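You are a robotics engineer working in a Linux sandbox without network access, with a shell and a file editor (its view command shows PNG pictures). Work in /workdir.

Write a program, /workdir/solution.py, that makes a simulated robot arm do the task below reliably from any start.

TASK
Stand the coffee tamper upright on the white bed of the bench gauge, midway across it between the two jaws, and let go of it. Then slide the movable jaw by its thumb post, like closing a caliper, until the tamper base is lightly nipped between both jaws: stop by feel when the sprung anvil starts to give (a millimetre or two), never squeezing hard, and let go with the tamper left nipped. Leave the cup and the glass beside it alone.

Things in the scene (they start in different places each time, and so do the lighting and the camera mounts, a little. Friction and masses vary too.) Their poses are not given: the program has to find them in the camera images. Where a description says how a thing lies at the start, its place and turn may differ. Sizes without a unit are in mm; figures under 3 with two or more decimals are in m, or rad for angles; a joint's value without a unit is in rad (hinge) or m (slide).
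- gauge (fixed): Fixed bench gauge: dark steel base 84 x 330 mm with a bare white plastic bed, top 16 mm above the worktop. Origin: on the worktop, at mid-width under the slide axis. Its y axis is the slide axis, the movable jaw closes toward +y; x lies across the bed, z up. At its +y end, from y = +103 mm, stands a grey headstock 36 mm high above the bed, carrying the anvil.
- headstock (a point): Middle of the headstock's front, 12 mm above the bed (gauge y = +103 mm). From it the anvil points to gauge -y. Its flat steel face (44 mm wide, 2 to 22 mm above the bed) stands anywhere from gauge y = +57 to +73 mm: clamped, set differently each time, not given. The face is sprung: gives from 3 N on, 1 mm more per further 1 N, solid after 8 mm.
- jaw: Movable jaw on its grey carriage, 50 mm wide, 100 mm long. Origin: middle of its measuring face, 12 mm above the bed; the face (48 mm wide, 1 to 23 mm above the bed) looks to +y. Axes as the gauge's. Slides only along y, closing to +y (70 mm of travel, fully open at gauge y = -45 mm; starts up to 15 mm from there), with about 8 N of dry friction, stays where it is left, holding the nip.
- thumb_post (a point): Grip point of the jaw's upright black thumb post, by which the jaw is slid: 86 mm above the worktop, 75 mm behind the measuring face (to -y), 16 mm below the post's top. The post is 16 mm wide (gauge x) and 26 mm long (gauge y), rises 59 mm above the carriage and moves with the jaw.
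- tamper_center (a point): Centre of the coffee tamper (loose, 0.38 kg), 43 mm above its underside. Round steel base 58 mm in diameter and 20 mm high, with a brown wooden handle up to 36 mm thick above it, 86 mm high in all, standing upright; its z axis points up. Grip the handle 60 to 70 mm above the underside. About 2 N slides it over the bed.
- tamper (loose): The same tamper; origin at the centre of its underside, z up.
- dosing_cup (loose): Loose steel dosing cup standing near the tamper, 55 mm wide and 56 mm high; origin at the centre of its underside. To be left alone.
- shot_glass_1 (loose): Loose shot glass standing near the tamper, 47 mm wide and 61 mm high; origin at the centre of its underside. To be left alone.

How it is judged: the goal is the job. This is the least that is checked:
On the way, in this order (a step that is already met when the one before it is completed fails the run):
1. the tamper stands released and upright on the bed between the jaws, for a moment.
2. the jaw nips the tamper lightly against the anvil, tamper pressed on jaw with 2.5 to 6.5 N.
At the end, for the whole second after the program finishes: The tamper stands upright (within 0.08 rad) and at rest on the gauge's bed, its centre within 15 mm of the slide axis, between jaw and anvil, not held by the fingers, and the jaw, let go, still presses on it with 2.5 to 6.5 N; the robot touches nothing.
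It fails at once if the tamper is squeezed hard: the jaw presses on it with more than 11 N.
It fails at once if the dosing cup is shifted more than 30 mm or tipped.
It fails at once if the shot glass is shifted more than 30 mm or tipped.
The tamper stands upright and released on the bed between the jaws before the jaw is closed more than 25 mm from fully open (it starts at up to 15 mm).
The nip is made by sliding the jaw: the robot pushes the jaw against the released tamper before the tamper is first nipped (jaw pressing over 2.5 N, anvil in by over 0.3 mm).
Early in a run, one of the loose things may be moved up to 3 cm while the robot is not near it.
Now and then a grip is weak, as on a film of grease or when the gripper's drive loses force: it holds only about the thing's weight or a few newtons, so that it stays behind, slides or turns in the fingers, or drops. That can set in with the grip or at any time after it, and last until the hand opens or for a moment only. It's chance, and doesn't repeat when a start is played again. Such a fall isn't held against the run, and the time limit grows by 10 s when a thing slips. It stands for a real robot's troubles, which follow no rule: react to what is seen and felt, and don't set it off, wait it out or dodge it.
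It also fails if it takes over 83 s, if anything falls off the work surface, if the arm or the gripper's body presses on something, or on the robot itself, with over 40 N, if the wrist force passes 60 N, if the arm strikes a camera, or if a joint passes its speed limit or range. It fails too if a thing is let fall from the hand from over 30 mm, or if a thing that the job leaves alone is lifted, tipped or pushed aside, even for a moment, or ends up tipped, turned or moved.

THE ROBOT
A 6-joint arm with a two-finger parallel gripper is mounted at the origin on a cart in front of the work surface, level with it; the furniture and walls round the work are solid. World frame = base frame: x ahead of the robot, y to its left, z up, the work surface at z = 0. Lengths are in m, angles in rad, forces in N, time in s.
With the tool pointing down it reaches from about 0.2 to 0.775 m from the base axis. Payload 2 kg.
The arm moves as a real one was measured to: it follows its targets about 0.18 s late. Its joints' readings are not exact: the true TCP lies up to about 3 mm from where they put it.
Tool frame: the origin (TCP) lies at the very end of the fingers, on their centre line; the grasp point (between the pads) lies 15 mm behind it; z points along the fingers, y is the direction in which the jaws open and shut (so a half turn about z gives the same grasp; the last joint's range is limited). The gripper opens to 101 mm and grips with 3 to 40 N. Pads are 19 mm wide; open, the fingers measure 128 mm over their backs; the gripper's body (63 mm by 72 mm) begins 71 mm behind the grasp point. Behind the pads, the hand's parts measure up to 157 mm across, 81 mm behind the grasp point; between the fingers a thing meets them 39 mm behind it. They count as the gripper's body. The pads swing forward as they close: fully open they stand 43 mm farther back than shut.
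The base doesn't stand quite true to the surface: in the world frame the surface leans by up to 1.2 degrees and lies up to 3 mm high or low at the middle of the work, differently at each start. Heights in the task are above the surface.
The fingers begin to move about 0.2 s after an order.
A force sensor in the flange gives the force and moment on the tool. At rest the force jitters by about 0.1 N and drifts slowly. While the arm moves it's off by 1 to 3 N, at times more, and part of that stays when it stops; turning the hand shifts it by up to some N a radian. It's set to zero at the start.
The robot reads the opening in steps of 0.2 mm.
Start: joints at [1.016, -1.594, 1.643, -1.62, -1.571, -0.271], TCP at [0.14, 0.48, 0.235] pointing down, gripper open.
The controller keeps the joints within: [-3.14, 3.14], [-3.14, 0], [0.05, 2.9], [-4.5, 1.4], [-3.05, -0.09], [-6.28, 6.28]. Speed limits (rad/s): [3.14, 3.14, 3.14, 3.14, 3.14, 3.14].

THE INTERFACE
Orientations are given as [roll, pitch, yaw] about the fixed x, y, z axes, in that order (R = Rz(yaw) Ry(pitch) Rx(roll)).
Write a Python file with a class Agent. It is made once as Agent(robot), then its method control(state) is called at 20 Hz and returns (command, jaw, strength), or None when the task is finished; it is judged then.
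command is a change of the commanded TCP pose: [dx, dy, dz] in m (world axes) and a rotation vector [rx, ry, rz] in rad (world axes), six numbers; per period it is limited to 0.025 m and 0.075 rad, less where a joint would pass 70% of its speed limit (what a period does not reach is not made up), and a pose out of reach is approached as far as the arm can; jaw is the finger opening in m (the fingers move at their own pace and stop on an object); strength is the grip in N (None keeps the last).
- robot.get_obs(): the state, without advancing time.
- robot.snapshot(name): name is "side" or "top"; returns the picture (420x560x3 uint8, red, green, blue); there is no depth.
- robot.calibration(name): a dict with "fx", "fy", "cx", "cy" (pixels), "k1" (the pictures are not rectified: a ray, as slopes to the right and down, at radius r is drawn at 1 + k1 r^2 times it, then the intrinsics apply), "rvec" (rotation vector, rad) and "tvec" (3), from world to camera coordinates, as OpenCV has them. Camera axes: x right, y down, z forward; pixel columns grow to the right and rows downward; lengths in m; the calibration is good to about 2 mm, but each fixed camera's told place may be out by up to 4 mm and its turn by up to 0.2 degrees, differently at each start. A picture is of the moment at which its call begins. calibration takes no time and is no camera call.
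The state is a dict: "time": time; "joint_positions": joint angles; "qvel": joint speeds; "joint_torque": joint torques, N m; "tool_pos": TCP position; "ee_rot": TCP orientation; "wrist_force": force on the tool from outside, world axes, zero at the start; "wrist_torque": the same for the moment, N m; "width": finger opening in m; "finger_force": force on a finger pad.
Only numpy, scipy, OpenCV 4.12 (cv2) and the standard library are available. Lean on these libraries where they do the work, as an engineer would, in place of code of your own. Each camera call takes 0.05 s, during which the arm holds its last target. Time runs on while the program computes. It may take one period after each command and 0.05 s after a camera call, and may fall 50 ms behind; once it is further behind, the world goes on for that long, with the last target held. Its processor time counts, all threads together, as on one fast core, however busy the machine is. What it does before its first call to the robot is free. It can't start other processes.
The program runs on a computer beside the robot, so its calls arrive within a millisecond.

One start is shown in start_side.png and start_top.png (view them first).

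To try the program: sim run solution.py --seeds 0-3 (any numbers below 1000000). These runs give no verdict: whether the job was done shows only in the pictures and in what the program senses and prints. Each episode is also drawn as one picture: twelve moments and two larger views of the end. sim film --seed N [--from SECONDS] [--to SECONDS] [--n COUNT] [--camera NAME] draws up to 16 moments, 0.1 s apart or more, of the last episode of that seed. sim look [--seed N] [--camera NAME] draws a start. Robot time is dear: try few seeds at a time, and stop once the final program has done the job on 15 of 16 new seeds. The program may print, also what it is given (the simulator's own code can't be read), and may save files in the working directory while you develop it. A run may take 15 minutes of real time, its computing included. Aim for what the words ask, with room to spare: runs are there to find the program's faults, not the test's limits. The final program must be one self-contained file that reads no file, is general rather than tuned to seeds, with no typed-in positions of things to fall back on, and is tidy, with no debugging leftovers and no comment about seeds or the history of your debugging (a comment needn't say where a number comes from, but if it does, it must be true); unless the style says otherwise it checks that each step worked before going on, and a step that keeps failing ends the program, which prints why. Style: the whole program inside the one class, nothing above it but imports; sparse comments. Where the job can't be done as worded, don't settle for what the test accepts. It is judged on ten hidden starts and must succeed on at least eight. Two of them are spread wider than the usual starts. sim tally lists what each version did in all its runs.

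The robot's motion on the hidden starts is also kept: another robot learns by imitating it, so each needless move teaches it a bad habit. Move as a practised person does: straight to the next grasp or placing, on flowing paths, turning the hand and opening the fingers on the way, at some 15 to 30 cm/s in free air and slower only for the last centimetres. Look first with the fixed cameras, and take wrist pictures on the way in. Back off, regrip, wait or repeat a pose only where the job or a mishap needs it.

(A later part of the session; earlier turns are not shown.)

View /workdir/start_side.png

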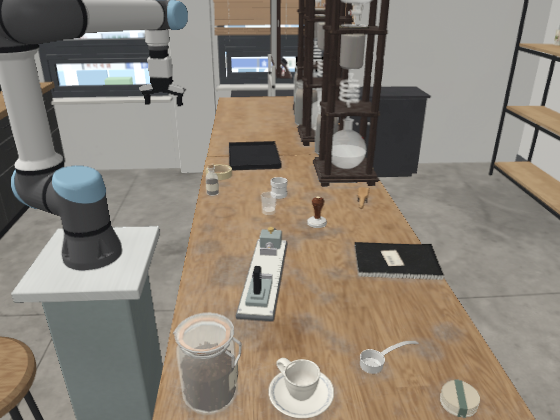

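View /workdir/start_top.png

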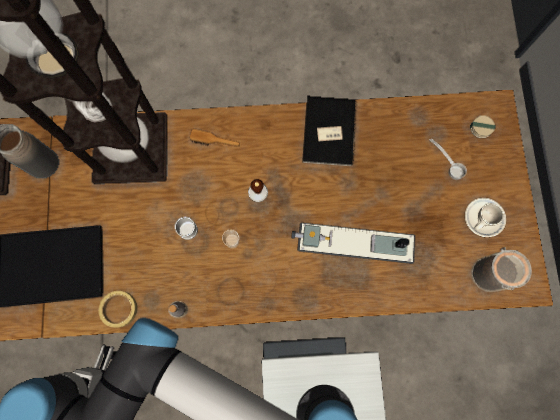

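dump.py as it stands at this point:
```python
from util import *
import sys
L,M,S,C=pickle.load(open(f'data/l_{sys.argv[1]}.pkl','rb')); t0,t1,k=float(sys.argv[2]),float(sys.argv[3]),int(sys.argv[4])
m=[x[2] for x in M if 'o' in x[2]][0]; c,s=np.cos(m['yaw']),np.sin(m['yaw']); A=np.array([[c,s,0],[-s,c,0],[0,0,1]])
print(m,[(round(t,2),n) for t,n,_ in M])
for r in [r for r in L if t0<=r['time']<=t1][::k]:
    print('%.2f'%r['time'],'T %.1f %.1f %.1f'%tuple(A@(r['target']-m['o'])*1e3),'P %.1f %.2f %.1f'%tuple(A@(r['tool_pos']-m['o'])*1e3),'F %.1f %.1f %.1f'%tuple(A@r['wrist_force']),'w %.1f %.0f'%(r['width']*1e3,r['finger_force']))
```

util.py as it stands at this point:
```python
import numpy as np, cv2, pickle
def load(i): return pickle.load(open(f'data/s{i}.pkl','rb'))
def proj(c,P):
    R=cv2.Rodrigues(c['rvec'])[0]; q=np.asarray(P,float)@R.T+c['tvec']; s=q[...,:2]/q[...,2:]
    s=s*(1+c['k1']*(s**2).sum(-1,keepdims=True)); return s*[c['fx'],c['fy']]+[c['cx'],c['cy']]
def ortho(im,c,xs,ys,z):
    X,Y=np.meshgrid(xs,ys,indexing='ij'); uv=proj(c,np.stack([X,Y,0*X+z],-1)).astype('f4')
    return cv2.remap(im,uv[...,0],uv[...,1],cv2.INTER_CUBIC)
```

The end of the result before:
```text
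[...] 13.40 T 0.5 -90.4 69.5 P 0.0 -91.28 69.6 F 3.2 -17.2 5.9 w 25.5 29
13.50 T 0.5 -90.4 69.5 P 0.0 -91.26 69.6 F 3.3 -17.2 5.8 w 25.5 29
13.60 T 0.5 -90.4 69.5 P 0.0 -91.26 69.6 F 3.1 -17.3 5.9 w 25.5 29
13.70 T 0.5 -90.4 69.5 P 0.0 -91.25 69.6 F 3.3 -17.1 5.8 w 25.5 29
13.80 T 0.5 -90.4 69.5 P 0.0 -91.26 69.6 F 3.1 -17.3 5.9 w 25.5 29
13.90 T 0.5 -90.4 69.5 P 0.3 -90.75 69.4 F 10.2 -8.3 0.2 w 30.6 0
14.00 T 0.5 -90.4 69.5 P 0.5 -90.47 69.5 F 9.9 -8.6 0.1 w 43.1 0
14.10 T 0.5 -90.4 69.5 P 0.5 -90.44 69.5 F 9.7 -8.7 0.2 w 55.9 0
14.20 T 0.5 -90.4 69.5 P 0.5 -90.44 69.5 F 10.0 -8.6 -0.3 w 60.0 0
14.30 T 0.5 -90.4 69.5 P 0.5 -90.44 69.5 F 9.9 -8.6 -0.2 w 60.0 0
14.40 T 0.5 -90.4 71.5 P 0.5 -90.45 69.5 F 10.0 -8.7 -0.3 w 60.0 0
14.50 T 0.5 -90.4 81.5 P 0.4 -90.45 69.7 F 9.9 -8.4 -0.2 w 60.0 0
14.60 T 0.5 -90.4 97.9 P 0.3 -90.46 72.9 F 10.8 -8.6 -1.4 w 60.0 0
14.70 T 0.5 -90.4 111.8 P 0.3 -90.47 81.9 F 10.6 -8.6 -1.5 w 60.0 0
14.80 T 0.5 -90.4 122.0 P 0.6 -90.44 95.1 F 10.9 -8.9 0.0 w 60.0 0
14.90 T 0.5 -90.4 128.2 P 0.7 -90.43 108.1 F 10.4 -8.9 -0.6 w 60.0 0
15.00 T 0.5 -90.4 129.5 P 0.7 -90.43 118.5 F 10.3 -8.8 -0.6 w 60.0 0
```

```bash
cd /workdir; python3 dump.py 66682 3.3 5.4 2;  python3 dump.py 66682 6.3 8.5 2 | tail -n +2; python3 dump.py 66682 10.3 17.6 1 | tail -n +2
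python3 -c "
from util import *
R=[]
for id in (57507,66682):
    L,M,S,C=pickle.load(open(f'data/l_{id}.pkl','rb'))
    S=S[:11]
    R+=[np.hstack([s[1][110:290,140:310] for s in S[1:10]]),np.hstack([cv2.resize(s[2][160:270,270:355],None,fx=2,fy=2) for s in S[1:10]])]; print([round(s[0],2) for s in S[1:10]])
cv2.imwrite('pics/o.png',np.vstack(R)[...,::-1])"
```

View /workdir/pics/o.png

```text
{'o': array([0.53051495, 0.03904748, 0.        ]), 'yaw': np.float64(0.3129380875389506), 'an': np.float64(0.06131640216689789), 'jaw': np.float64(-0.039803245657428266), 'f': array([ 0.63559741,  0.18011923, -0.00255061])} [(0.0, 'approach'), (3.7, 'close'), (4.95, 'carry'), (6.7, 'lower'), (6.7, 'touch'), (7.25, 'open'), (7.95, 'hop'), (9.4, 'close2'), (10.75, 'slide'), (16.3, 'stop'), (17.05, 'open2')]
3.30 T 143.4 101.9 61.9 P 143.4 102.14 94.8 F -6.2 1.3 0.2 w 77.9 0
3.40 T 143.4 101.9 51.8 P 143.5 101.93 79.5 F -5.8 0.6 0.6 w 77.9 0
3.50 T 143.4 101.9 45.7 P 143.5 101.87 65.9 F -5.2 1.6 -1.4 w 77.9 0
3.70 T 143.4 101.9 44.4 P 143.3 101.88 50.5 F -5.8 1.3 -1.0 w 77.9 0
3.80 T 143.4 101.9 44.4 P 143.4 101.88 47.0 F -5.2 2.1 -0.7 w 77.9 0
3.90 T 143.4 101.9 44.4 P 143.3 101.87 45.3 F -6.0 1.8 0.3 w 77.9 0
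4.00 T 143.4 101.9 44.4 P 143.4 101.64 44.9 F -5.9 0.7 0.8 w 66.7 0
4.10 T 143.4 101.9 44.4 P 143.5 101.67 44.7 F -6.2 0.6 0.6 w 54.0 1
4.20 T 143.4 101.9 44.4 P 143.5 101.68 44.6 F -6.2 0.5 0.8 w 41.2 0
4.30 T 143.4 101.9 44.4 P 143.4 101.68 44.6 F -6.4 0.8 0.9 w 28.5 0
4.40 T 143.4 101.9 44.4 P 143.5 101.74 44.7 F -6.9 1.4 -0.3 w 16.0 1
4.50 T 143.4 101.9 44.4 P 143.4 101.84 44.5 F -6.7 1.1 0.2 w 3.2 1
4.60 T 143.4 101.9 44.4 P 143.3 101.90 44.4 F -6.6 1.5 -0.5 w 0.0 0
4.70 T 143.4 101.9 44.4 P 143.3 101.90 44.4 F -7.0 1.5 -0.3 w 0.0 1
4.80 T 143.4 101.9 44.4 P 143.3 101.90 44.4 F -6.6 1.7 -0.2 w 0.0 1
4.90 T 143.4 101.9 44.4 P 143.3 101.90 44.4 F -6.9 1.5 -0.1 w 0.0 1
5.10 T 143.4 101.9 50.4 P 143.3 101.91 44.4 F -6.6 1.7 -0.5 w 0.0 0
5.20 T 143.4 101.9 64.4 P 143.2 101.92 45.5 F -6.0 1.7 -1.0 w 0.0 0
5.30 T 143.4 101.9 86.4 P 143.1 101.93 51.4 F -6.6 1.2 -1.0 w 0.0 0
5.40 T 143.4 101.9 114.4 P 143.2 101.91 64.2 F -6.4 0.6 -1.4 w 0.0 0
6.30 T 0.0 10.8 106.0 P 12.5 17.48 142.3 F -6.4 0.8 0.4 w -0.0 0
6.40 T 0.0 10.8 92.0 P 4.7 12.91 126.5 F -6.1 2.1 0.9 w -0.0 0
6.50 T 0.0 10.8 81.9 P 1.7 11.38 110.2 F -5.7 0.5 -0.1 w -0.0 0
6.60 T 0.0 10.8 75.7 P 0.6 10.92 96.2 F -5.5 1.2 -0.5 w -0.0 0
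6.70 T 0.0 10.8 85.5 P 0.2 10.80 85.5 F -7.2 0.5 0.3 w -0.0 0
6.80 T 0.0 10.8 85.5 P -0.2 10.89 80.3 F -5.3 1.5 -1.6 w -0.0 0
6.90 T 0.0 10.8 85.5 P -0.0 10.77 82.8 F -5.3 1.2 -0.4 w -0.0 0
7.00 T 0.0 10.8 85.5 P 0.1 10.73 84.6 F -4.6 1.1 0.4 w -0.0 0
7.10 T 0.0 10.8 85.5 P 0.0 10.74 85.2 F -5.3 0.8 -0.1 w -0.0 0
7.20 T 0.0 10.8 85.5 P 0.0 10.74 85.4 F -5.6 0.7 -0.1 w -0.0 0
7.40 T 0.0 10.8 85.5 P -0.0 10.76 85.5 F -5.4 0.7 -0.1 w -0.0 0
7.50 T 0.0 10.8 85.5 P -0.0 10.76 85.5 F -5.6 1.0 0.1 w -0.0 0
7.60 T 0.0 10.8 85.5 P 0.0 10.75 85.5 F -5.6 0.9 0.1 w 5.1 0
7.70 T 0.0 10.8 85.5 P 0.0 10.75 85.5 F -5.6 0.7 0.0 w 17.7 0
7.80 T 0.0 10.8 85.5 P 0.0 10.76 85.5 F -5.7 0.8 0.3 w 30.4 0
7.90 T 0.0 10.8 85.5 P 0.0 10.76 85.5 F -5.7 0.8 0.1 w 43.1 0
8.00 T 0.0 10.6 91.5 P 0.0 10.76 85.5 F -5.6 0.9 0.3 w 55.9 0
8.10 T 0.0 8.6 105.4 P -0.1 10.78 86.7 F -5.8 1.1 -0.2 w 60.0 0
8.20 T 0.0 -1.1 124.8 P -0.2 10.34 92.7 F -5.4 2.4 -1.5 w 60.0 0
8.30 T -0.0 -25.6 137.3 P -0.0 7.27 104.9 F -5.8 2.7 -0.3 w 60.0 0
8.40 T 0.0 -53.5 137.1 P 0.5 -3.67 120.7 F -5.0 2.6 0.6 w 60.0 0
8.50 T -0.0 -78.4 130.4 P 0.8 -23.84 131.4 F -5.5 2.1 0.4 w 60.0 0
10.30 T -0.0 -114.8 69.0 P 0.2 -116.17 70.0 F -8.5 -5.8 9.8 w 25.5 25
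10.35 T -0.0 -114.8 69.0 P 0.2 -116.16 70.0 F -8.7 -5.9 9.9 w 25.5 25
10.40 T -0.0 -114.8 69.0 P 0.2 -116.16 70.0 F -8.4 -5.7 9.8 w 25.5 25
10.45 T -0.0 -114.8 69.0 P 0.2 -116.17 70.0 F -8.4 -5.7 9.9 w 25.5 25
10.50 T -0.0 -114.8 69.0 P 0.2 -116.17 70.0 F -8.6 -5.8 9.9 w 25.5 25
10.55 T -0.0 -114.8 69.0 P 0.2 -116.17 70.0 F -8.3 -5.8 9.9 w 25.5 25
10.60 T -0.0 -114.8 69.0 P 0.2 -116.17 70.0 F -8.4 -6.0 9.9 w 25.5 25
10.65 T -0.0 -114.8 69.0 P 0.2 -116.17 70.0 F -8.5 -5.8 10.0 w 25.5 25
10.70 T -0.0 -114.8 69.0 P 0.2 -116.18 70.0 F -8.4 -5.8 10.0 w 25.5 25
10.75 T -0.0 -113.8 69.0 P 0.2 -116.17 70.0 F -8.3 -5.7 10.0 w 25.5 25
10.90 T -0.1 -112.8 69.1 P 0.2 -116.16 70.0 F -8.3 -6.0 10.0 w 25.5 25
10.95 T -0.1 -111.8 69.1 P 0.2 -116.05 70.0 F -7.8 -7.2 8.9 w 25.5 25
11.00 T -0.2 -110.8 69.2 P 0.2 -115.76 70.1 F -7.3 -7.5 8.4 w 25.5 25
11.05 T -0.2 -109.8 69.2 P 0.2 -115.16 70.1 F -6.7 -6.8 8.0 w 25.5 25
11.10 T -0.2 -108.8 69.3 P 0.2 -114.37 70.1 F -6.4 -6.8 7.2 w 25.5 25
11.15 T -0.3 -107.8 69.3 P 0.2 -113.48 70.1 F -5.8 -7.5 6.3 w 25.5 25
11.20 T -0.3 -106.8 69.3 P 0.2 -112.53 70.1 F -5.8 -7.3 6.7 w 25.5 26
11.25 T -0.3 -105.8 69.4 P 0.2 -111.56 70.1 F -5.4 -7.5 5.7 w 25.5 26
11.30 T -0.3 -104.8 69.4 P 0.2 -110.56 70.1 F -5.0 -7.5 4.9 w 25.5 26
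11.35 T -0.4 -103.8 69.4 P 0.2 -109.55 70.1 F -3.9 -7.0 4.6 w 25.5 26
11.40 T -0.4 -102.8 69.4 P 0.2 -108.55 70.1 F -3.7 -7.3 4.6 w 25.5 26
11.45 T -0.4 -101.8 69.4 P 0.1 -107.52 70.1 F -3.6 -7.7 4.1 w 25.5 26
11.50 T -0.4 -100.8 69.5 P 0.1 -106.52 70.2 F -3.2 -7.6 3.8 w 25.5 26
11.55 T -0.4 -99.8 69.5 P 0.1 -105.51 70.2 F -2.8 -7.2 3.7 w 25.5 26
11.60 T -0.4 -98.8 69.5 P 0.1 -104.48 70.2 F -3.0 -6.8 2.8 w 25.5 26
11.65 T -0.4 -97.8 69.5 P 0.1 -103.48 70.2 F -2.8 -7.6 2.6 w 25.5 26
11.70 T -0.5 -96.8 69.5 P 0.1 -102.46 70.2 F -3.0 -7.3 2.0 w 25.5 26
11.75 T -0.5 -95.8 69.5 P 0.1 -101.45 70.2 F -2.2 -6.9 1.8 w 25.5 26
11.80 T -0.5 -94.8 69.5 P 0.1 -100.45 70.2 F -2.6 -7.2 1.6 w 25.5 26
11.85 T -0.5 -93.8 69.6 P 0.1 -99.44 70.2 F -2.7 -7.8 2.4 w 25.5 26
11.90 T -0.5 -92.8 69.6 P 0.1 -98.43 70.2 F -1.9 -7.3 2.0 w 25.5 26
11.95 T -0.5 -91.8 69.6 P 0.1 -97.42 70.2 F -1.7 -7.7 1.8 w 25.5 26
12.00 T -0.5 -90.8 69.6 P 0.1 -96.42 70.2 F -1.4 -8.0 1.2 w 25.5 26
12.05 T -0.5 -89.8 69.6 P 0.1 -95.42 70.2 F -1.5 -7.8 1.7 w 25.5 26
12.10 T -0.5 -88.8 69.6 P 0.1 -94.41 70.2 F -1.2 -7.4 1.1 w 25.5 26
12.15 T -0.5 -87.8 69.6 P 0.1 -93.40 70.2 F -1.2 -7.4 1.1 w 25.5 26
12.20 T -0.6 -86.8 69.6 P 0.1 -92.40 70.2 F -1.1 -6.9 1.0 w 25.5 26
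12.25 T -0.6 -85.8 69.6 P 0.1 -91.39 70.2 F -1.2 -6.9 1.3 w 25.5 26
12.30 T -0.6 -84.8 69.6 P 0.1 -90.39 70.2 F -1.1 -7.0 2.1 w 25.5 26
12.35 T -0.6 -83.8 69.6 P 0.1 -89.39 70.2 F -1.2 -7.7 1.1 w 25.5 26
12.40 T -0.6 -82.8 69.6 P 0.0 -88.39 70.2 F -1.2 -7.5 1.3 w 25.5 26
12.45 T -0.6 -82.6 69.6 P 0.1 -87.38 70.2 F -1.3 -7.1 1.6 w 25.5 26
12.50 T -0.6 -82.3 69.6 P 0.0 -86.39 70.2 F -1.2 -6.6 1.7 w 25.5 26
12.55 T -0.6 -82.1 69.7 P 0.0 -85.46 70.2 F -0.7 -6.9 1.6 w 25.5 26
12.60 T -0.6 -81.8 69.7 P 0.0 -84.75 70.2 F -1.0 -6.3 1.4 w 25.5 26
12.65 T -0.6 -81.6 69.7 P 0.0 -84.20 70.3 F -0.8 -6.1 1.4 w 25.5 26
12.70 T -0.6 -81.3 69.7 P 0.0 -83.78 70.2 F -0.9 -6.3 1.4 w 25.5 26
12.75 T -0.6 -81.1 69.7 P 0.0 -83.42 70.3 F -1.3 -6.5 1.0 w 25.5 26
12.80 T -0.6 -80.8 69.7 P 0.0 -83.11 70.2 F -1.0 -6.5 0.6 w 25.5 26
12.85 T -0.6 -80.6 69.7 P 0.0 -82.82 70.2 F -0.3 -6.5 0.5 w 25.5 26
12.90 T -0.6 -80.3 69.7 P 0.0 -82.54 70.3 F 0.0 -6.6 0.2 w 25.5 26
12.95 T -0.6 -80.1 69.7 P 0.0 -82.28 70.2 F -0.4 -6.6 0.5 w 25.5 26
13.00 T -0.6 -79.8 69.7 P 0.0 -82.03 70.3 F -0.3 -7.5 0.3 w 25.5 26
13.05 T -0.6 -79.6 69.7 P 0.0 -81.78 70.3 F -0.4 -7.0 0.4 w 25.5 26
13.10 T -0.6 -79.3 69.7 P 0.0 -81.52 70.3 F -0.3 -7.0 0.1 w 25.5 27
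13.15 T -0.6 -79.1 69.7 P 0.0 -81.27 70.3 F -0.5 -7.1 0.2 w 25.5 27
13.20 T -0.6 -78.8 69.7 P 0.0 -81.02 70.3 F -0.8 -7.2 0.3 w 25.5 27
13.25 T -0.6 -78.6 69.7 P 0.0 -80.77 70.3 F -0.0 -6.8 0.3 w 25.5 27
13.30 T -0.6 -78.3 69.7 P 0.0 -80.52 70.3 F -0.1 -6.6 0.3 w 25.5 27
13.35 T -0.6 -78.1 69.7 P 0.0 -80.26 70.3 F 0.2 -7.0 0.3 w 25.5 27
13.40 T -0.6 -77.8 69.7 P 0.0 -80.01 70.3 F -0.1 -7.4 0.4 w 25.5 27
13.45 T -0.6 -77.6 69.7 P 0.0 -79.76 70.3 F 0.1 -7.2 0.4 w 25.5 27
13.50 T -0.6 -77.3 69.7 P 0.0 -79.51 70.3 F 0.1 -6.7 0.6 w 25.5 27
13.55 T -0.6 -77.1 69.7 P 0.0 -79.26 70.3 F 0.5 -6.8 0.2 w 25.5 27
13.60 T -0.6 -76.8 69.7 P 0.0 -79.01 70.3 F 0.2 -7.1 0.1 w 25.5 27
13.65 T -0.6 -76.6 69.7 P 0.0 -78.76 70.3 F 0.4 -7.0 -0.2 w 25.5 27
13.70 T -0.6 -76.3 69.7 P 0.0 -78.51 70.3 F 0.1 -6.9 -0.5 w 25.5 27
13.75 T -0.6 -76.1 69.7 P 0.0 -78.26 70.3 F 0.3 -6.7 -0.2 w 25.5 27
13.80 T -0.6 -75.8 69.7 P 0.0 -78.02 70.3 F 0.5 -7.0 -0.7 w 25.5 27
13.85 T -0.6 -75.6 69.7 P 0.0 -77.75 70.3 F 0.3 -6.5 -0.8 w 25.5 27
13.90 T -0.6 -75.3 69.7 P 0.0 -77.51 70.3 F 0.0 -6.4 -0.8 w 25.5 27
13.95 T -0.6 -75.1 69.7 P 0.0 -77.26 70.3 F -0.2 -6.5 -0.7 w 25.5 27
14.00 T -0.6 -74.8 69.7 P 0.0 -77.02 70.3 F 0.0 -6.7 -0.4 w 25.5 27
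14.05 T -0.6 -74.6 69.7 P 0.0 -76.77 70.3 F -0.0 -6.7 -0.1 w 25.5 27
14.10 T -0.6 -74.3 69.7 P 0.0 -76.52 70.3 F -0.4 -6.4 -0.1 w 25.5 27
14.15 T -0.6 -74.1 69.7 P 0.0 -76.27 70.3 F -0.0 -6.8 -0.0 w 25.5 27
14.20 T -0.6 -73.8 69.7 P 0.0 -76.02 70.3 F 0.2 -6.6 0.1 w 25.5 27
14.25 T -0.6 -73.6 69.7 P 0.0 -75.78 70.3 F -0.1 -6.8 0.5 w 25.5 27
14.30 T -0.6 -73.3 69.7 P 0.0 -75.52 70.3 F -0.4 -6.7 0.0 w 25.5 27
14.35 T -0.6 -73.1 69.7 P 0.0 -75.27 70.3 F -0.6 -6.9 0.3 w 25.5 27
14.40 T -0.6 -72.8 69.7 P 0.0 -75.02 70.3 F -0.8 -6.6 0.1 w 25.5 27
14.45 T -0.6 -72.6 69.7 P 0.0 -74.77 70.3 F -1.1 -6.4 -0.2 w 25.5 27
14.50 T -0.6 -72.3 69.7 P 0.0 -74.52 70.3 F -0.9 -6.3 -0.5 w 25.5 27
14.55 T -0.6 -72.1 69.7 P 0.0 -74.27 70.3 F -0.7 -6.5 -0.3 w 25.5 27
14.60 T -0.6 -71.8 69.7 P 0.0 -74.02 70.3 F -0.2 -6.5 -0.3 w 25.5 27
14.65 T -0.6 -71.6 69.7 P 0.0 -73.77 70.3 F -0.4 -6.7 0.1 w 25.5 27
14.70 T -0.6 -71.3 69.7 P 0.0 -73.52 70.3 F 0.0 -6.6 0.0 w 25.5 27
14.75 T -0.6 -71.1 69.7 P 0.0 -73.27 70.3 F -0.1 -7.0 0.0 w 25.5 27
14.80 T -0.6 -70.8 69.7 P 0.0 -73.02 70.3 F -0.3 -6.7 0.1 w 25.5 27
14.85 T -0.7 -70.6 69.7 P 0.0 -72.76 70.3 F -0.2 -6.4 0.4 w 25.5 27
14.90 T -0.7 -70.3 69.7 P -0.0 -72.52 70.3 F -0.3 -6.3 0.0 w 25.5 27
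14.95 T -0.7 -70.1 69.7 P 0.0 -72.28 70.3 F -0.6 -6.5 0.2 w 25.5 27
15.00 T -0.7 -69.8 69.7 P -0.0 -72.02 70.3 F -0.4 -7.1 0.3 w 25.5 27
15.05 T -0.7 -69.6 69.7 P -0.0 -71.77 70.3 F -0.7 -6.6 0.1 w 25.5 27
15.10 T -0.7 -69.3 69.7 P -0.0 -71.52 70.3 F -0.8 -7.6 0.5 w 25.5 27
15.15 T -0.7 -69.1 69.7 P 0.0 -71.27 70.3 F -1.0 -7.5 0.3 w 25.5 27
15.20 T -0.7 -68.8 69.7 P -0.0 -71.01 70.3 F -0.5 -7.4 0.0 w 25.5 27
15.25 T -0.7 -68.6 69.7 P 0.0 -70.76 70.3 F -0.4 -7.1 -0.4 w 25.5 27
15.30 T -0.7 -68.3 69.7 P -0.0 -70.51 70.3 F -0.7 -6.8 -0.4 w 25.5 27
15.35 T -0.7 -68.1 69.7 P -0.0 -70.26 70.3 F -0.2 -7.3 -0.1 w 25.5 27
15.40 T -0.7 -67.8 69.7 P -0.0 -70.02 70.3 F -0.1 -7.1 -0.1 w 25.5 27
15.45 T -0.7 -67.6 69.7 P -0.0 -69.76 70.3 F -0.2 -7.5 0.1 w 25.5 27
15.50 T -0.7 -67.3 69.7 P -0.0 -69.52 70.3 F 0.0 -7.6 -0.1 w 25.5 27
15.55 T -0.7 -67.1 69.7 P -0.0 -69.27 70.3 F -0.3 -7.3 -0.2 w 25.5 27
15.60 T -0.7 -66.8 69.7 P -0.0 -69.01 70.3 F -0.6 -7.5 -0.3 w 25.5 27
15.65 T -0.7 -66.6 69.7 P -0.0 -68.77 70.3 F -0.6 -7.4 -0.5 w 25.5 27
15.70 T -0.7 -66.3 69.7 P -0.0 -68.52 70.3 F -0.8 -7.5 -0.3 w 25.5 27
15.75 T -0.7 -66.1 69.7 P -0.0 -68.27 70.3 F -0.8 -6.7 -0.3 w 25.5 27
15.80 T -0.7 -65.8 69.7 P -0.0 -68.03 70.3 F -0.6 -7.0 -0.4 w 25.5 27
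15.85 T -0.7 -65.6 69.7 P -0.0 -67.76 70.3 F -0.8 -6.7 -0.1 w 25.5 27
15.90 T -0.7 -65.3 69.7 P -0.0 -67.52 70.3 F -0.9 -6.7 -0.5 w 25.5 27
15.95 T -0.7 -65.1 69.7 P -0.0 -67.27 70.3 F -1.0 -6.9 -0.1 w 25.5 27
16.00 T -0.7 -64.8 69.7 P -0.0 -67.02 70.3 F -1.1 -7.1 0.0 w 25.5 27
16.05 T -0.7 -64.6 69.7 P -0.0 -66.77 70.3 F -1.2 -6.8 0.3 w 25.5 27
16.10 T -0.7 -64.3 69.7 P -0.0 -66.52 70.3 F -1.0 -7.3 0.6 w 25.5 27
16.15 T -0.7 -64.1 69.7 P -0.0 -66.27 70.3 F -0.8 -7.4 0.2 w 25.5 27
16.20 T -0.7 -63.8 69.7 P -0.0 -66.02 70.3 F -1.2 -7.1 0.4 w 25.5 27
16.25 T -0.7 -63.6 69.7 P -0.0 -65.77 70.3 F -0.8 -7.0 0.3 w 25.5 27
16.30 T -0.7 -63.6 69.7 P -0.0 -65.53 70.3 F -0.6 -6.7 0.2 w 25.5 27
16.35 T -0.7 -63.6 69.7 P -0.0 -65.27 70.3 F -0.6 -7.2 0.1 w 25.5 27
16.40 T -0.7 -63.6 69.7 P -0.0 -65.04 70.3 F -0.5 -7.3 0.1 w 25.5 27
16.45 T -0.7 -63.6 69.7 P -0.0 -64.89 70.3 F -0.2 -7.2 0.2 w 25.5 27
16.50 T -0.7 -63.6 69.7 P -0.0 -64.79 70.3 F -0.4 -7.2 0.1 w 25.5 27
16.55 T -0.7 -63.6 69.7 P -0.0 -64.74 70.3 F -0.6 -6.9 0.2 w 25.5 27
16.60 T -0.7 -63.6 69.7 P -0.0 -64.70 70.3 F -0.4 -7.0 0.2 w 25.5 27
16.65 T -0.7 -63.6 69.7 P -0.0 -64.69 70.3 F -0.3 -7.0 0.4 w 25.5 27
16.70 T -0.7 -63.6 69.7 P -0.0 -64.67 70.3 F -0.7 -6.9 0.4 w 25.5 27
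16.75 T -0.7 -63.6 69.7 P -0.0 -64.65 70.3 F -0.6 -6.9 0.6 w 25.5 27
16.80 T -0.7 -63.6 69.7 P -0.0 -64.66 70.3 F -0.6 -7.0 0.3 w 25.5 27
16.85 T -0.7 -63.6 69.7 P -0.0 -64.66 70.3 F -0.6 -7.0 0.4 w 25.5 27
16.90 T -0.7 -63.6 69.7 P -0.0 -64.65 70.3 F -0.4 -7.0 0.4 w 25.5 27
16.95 T -0.7 -63.6 69.7 P -0.0 -64.66 70.3 F -0.8 -7.1 0.4 w 25.5 27
17.00 T -0.7 -63.6 69.7 P -0.0 -64.65 70.3 F -0.5 -7.0 0.5 w 25.5 27
17.05 T -0.7 -63.6 69.7 P -0.0 -64.66 70.3 F -0.5 -7.1 0.5 w 25.5 27
17.10 T -0.7 -63.6 69.7 P -0.0 -64.66 70.3 F -0.5 -6.9 0.4 w 25.5 27
17.15 T -0.7 -63.6 69.7 P -0.0 -64.65 70.3 F -0.4 -7.1 0.4 w 25.5 27
17.20 T -0.7 -63.6 69.7 P -0.0 -64.66 70.3 F -0.5 -7.2 0.4 w 25.5 27
17.25 T -0.7 -63.6 69.7 P -0.0 -64.65 70.3 F -0.4 -7.0 0.4 w 25.5 27
17.30 T -0.7 -63.6 69.7 P -0.6 -63.92 69.9 F -6.3 0.8 -0.3 w 30.6 0
17.35 T -0.7 -63.6 69.7 P -0.8 -63.62 69.7 F -5.5 0.7 -0.7 w 36.9 0
17.40 T -0.7 -63.6 69.7 P -0.8 -63.57 69.7 F -5.5 0.6 -0.2 w 43.1 0
17.45 T -0.7 -63.6 69.7 P -0.8 -63.56 69.7 F -5.5 0.9 -0.1 w 49.6 0
17.50 T -0.7 -63.6 69.7 P -0.7 -63.55 69.7 F -5.4 0.7 -0.3 w 55.9 0
17.55 T -0.7 -63.6 69.7 P -0.8 -63.57 69.7 F -5.5 0.7 -0.4 w 59.9 0
17.60 T -0.7 -63.6 69.7 P -0.7 -63.56 69.7 F -5.3 0.6 -0.3 w 60.0 0
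[1.0, 1.5, 2.0, 2.5, 3.0, 4.45, 8.45, 10.6, 11.95]
[1.0, 1.5, 2.0, 2.5, 3.0, 3.5, 4.95, 7.25, 9.4]
```

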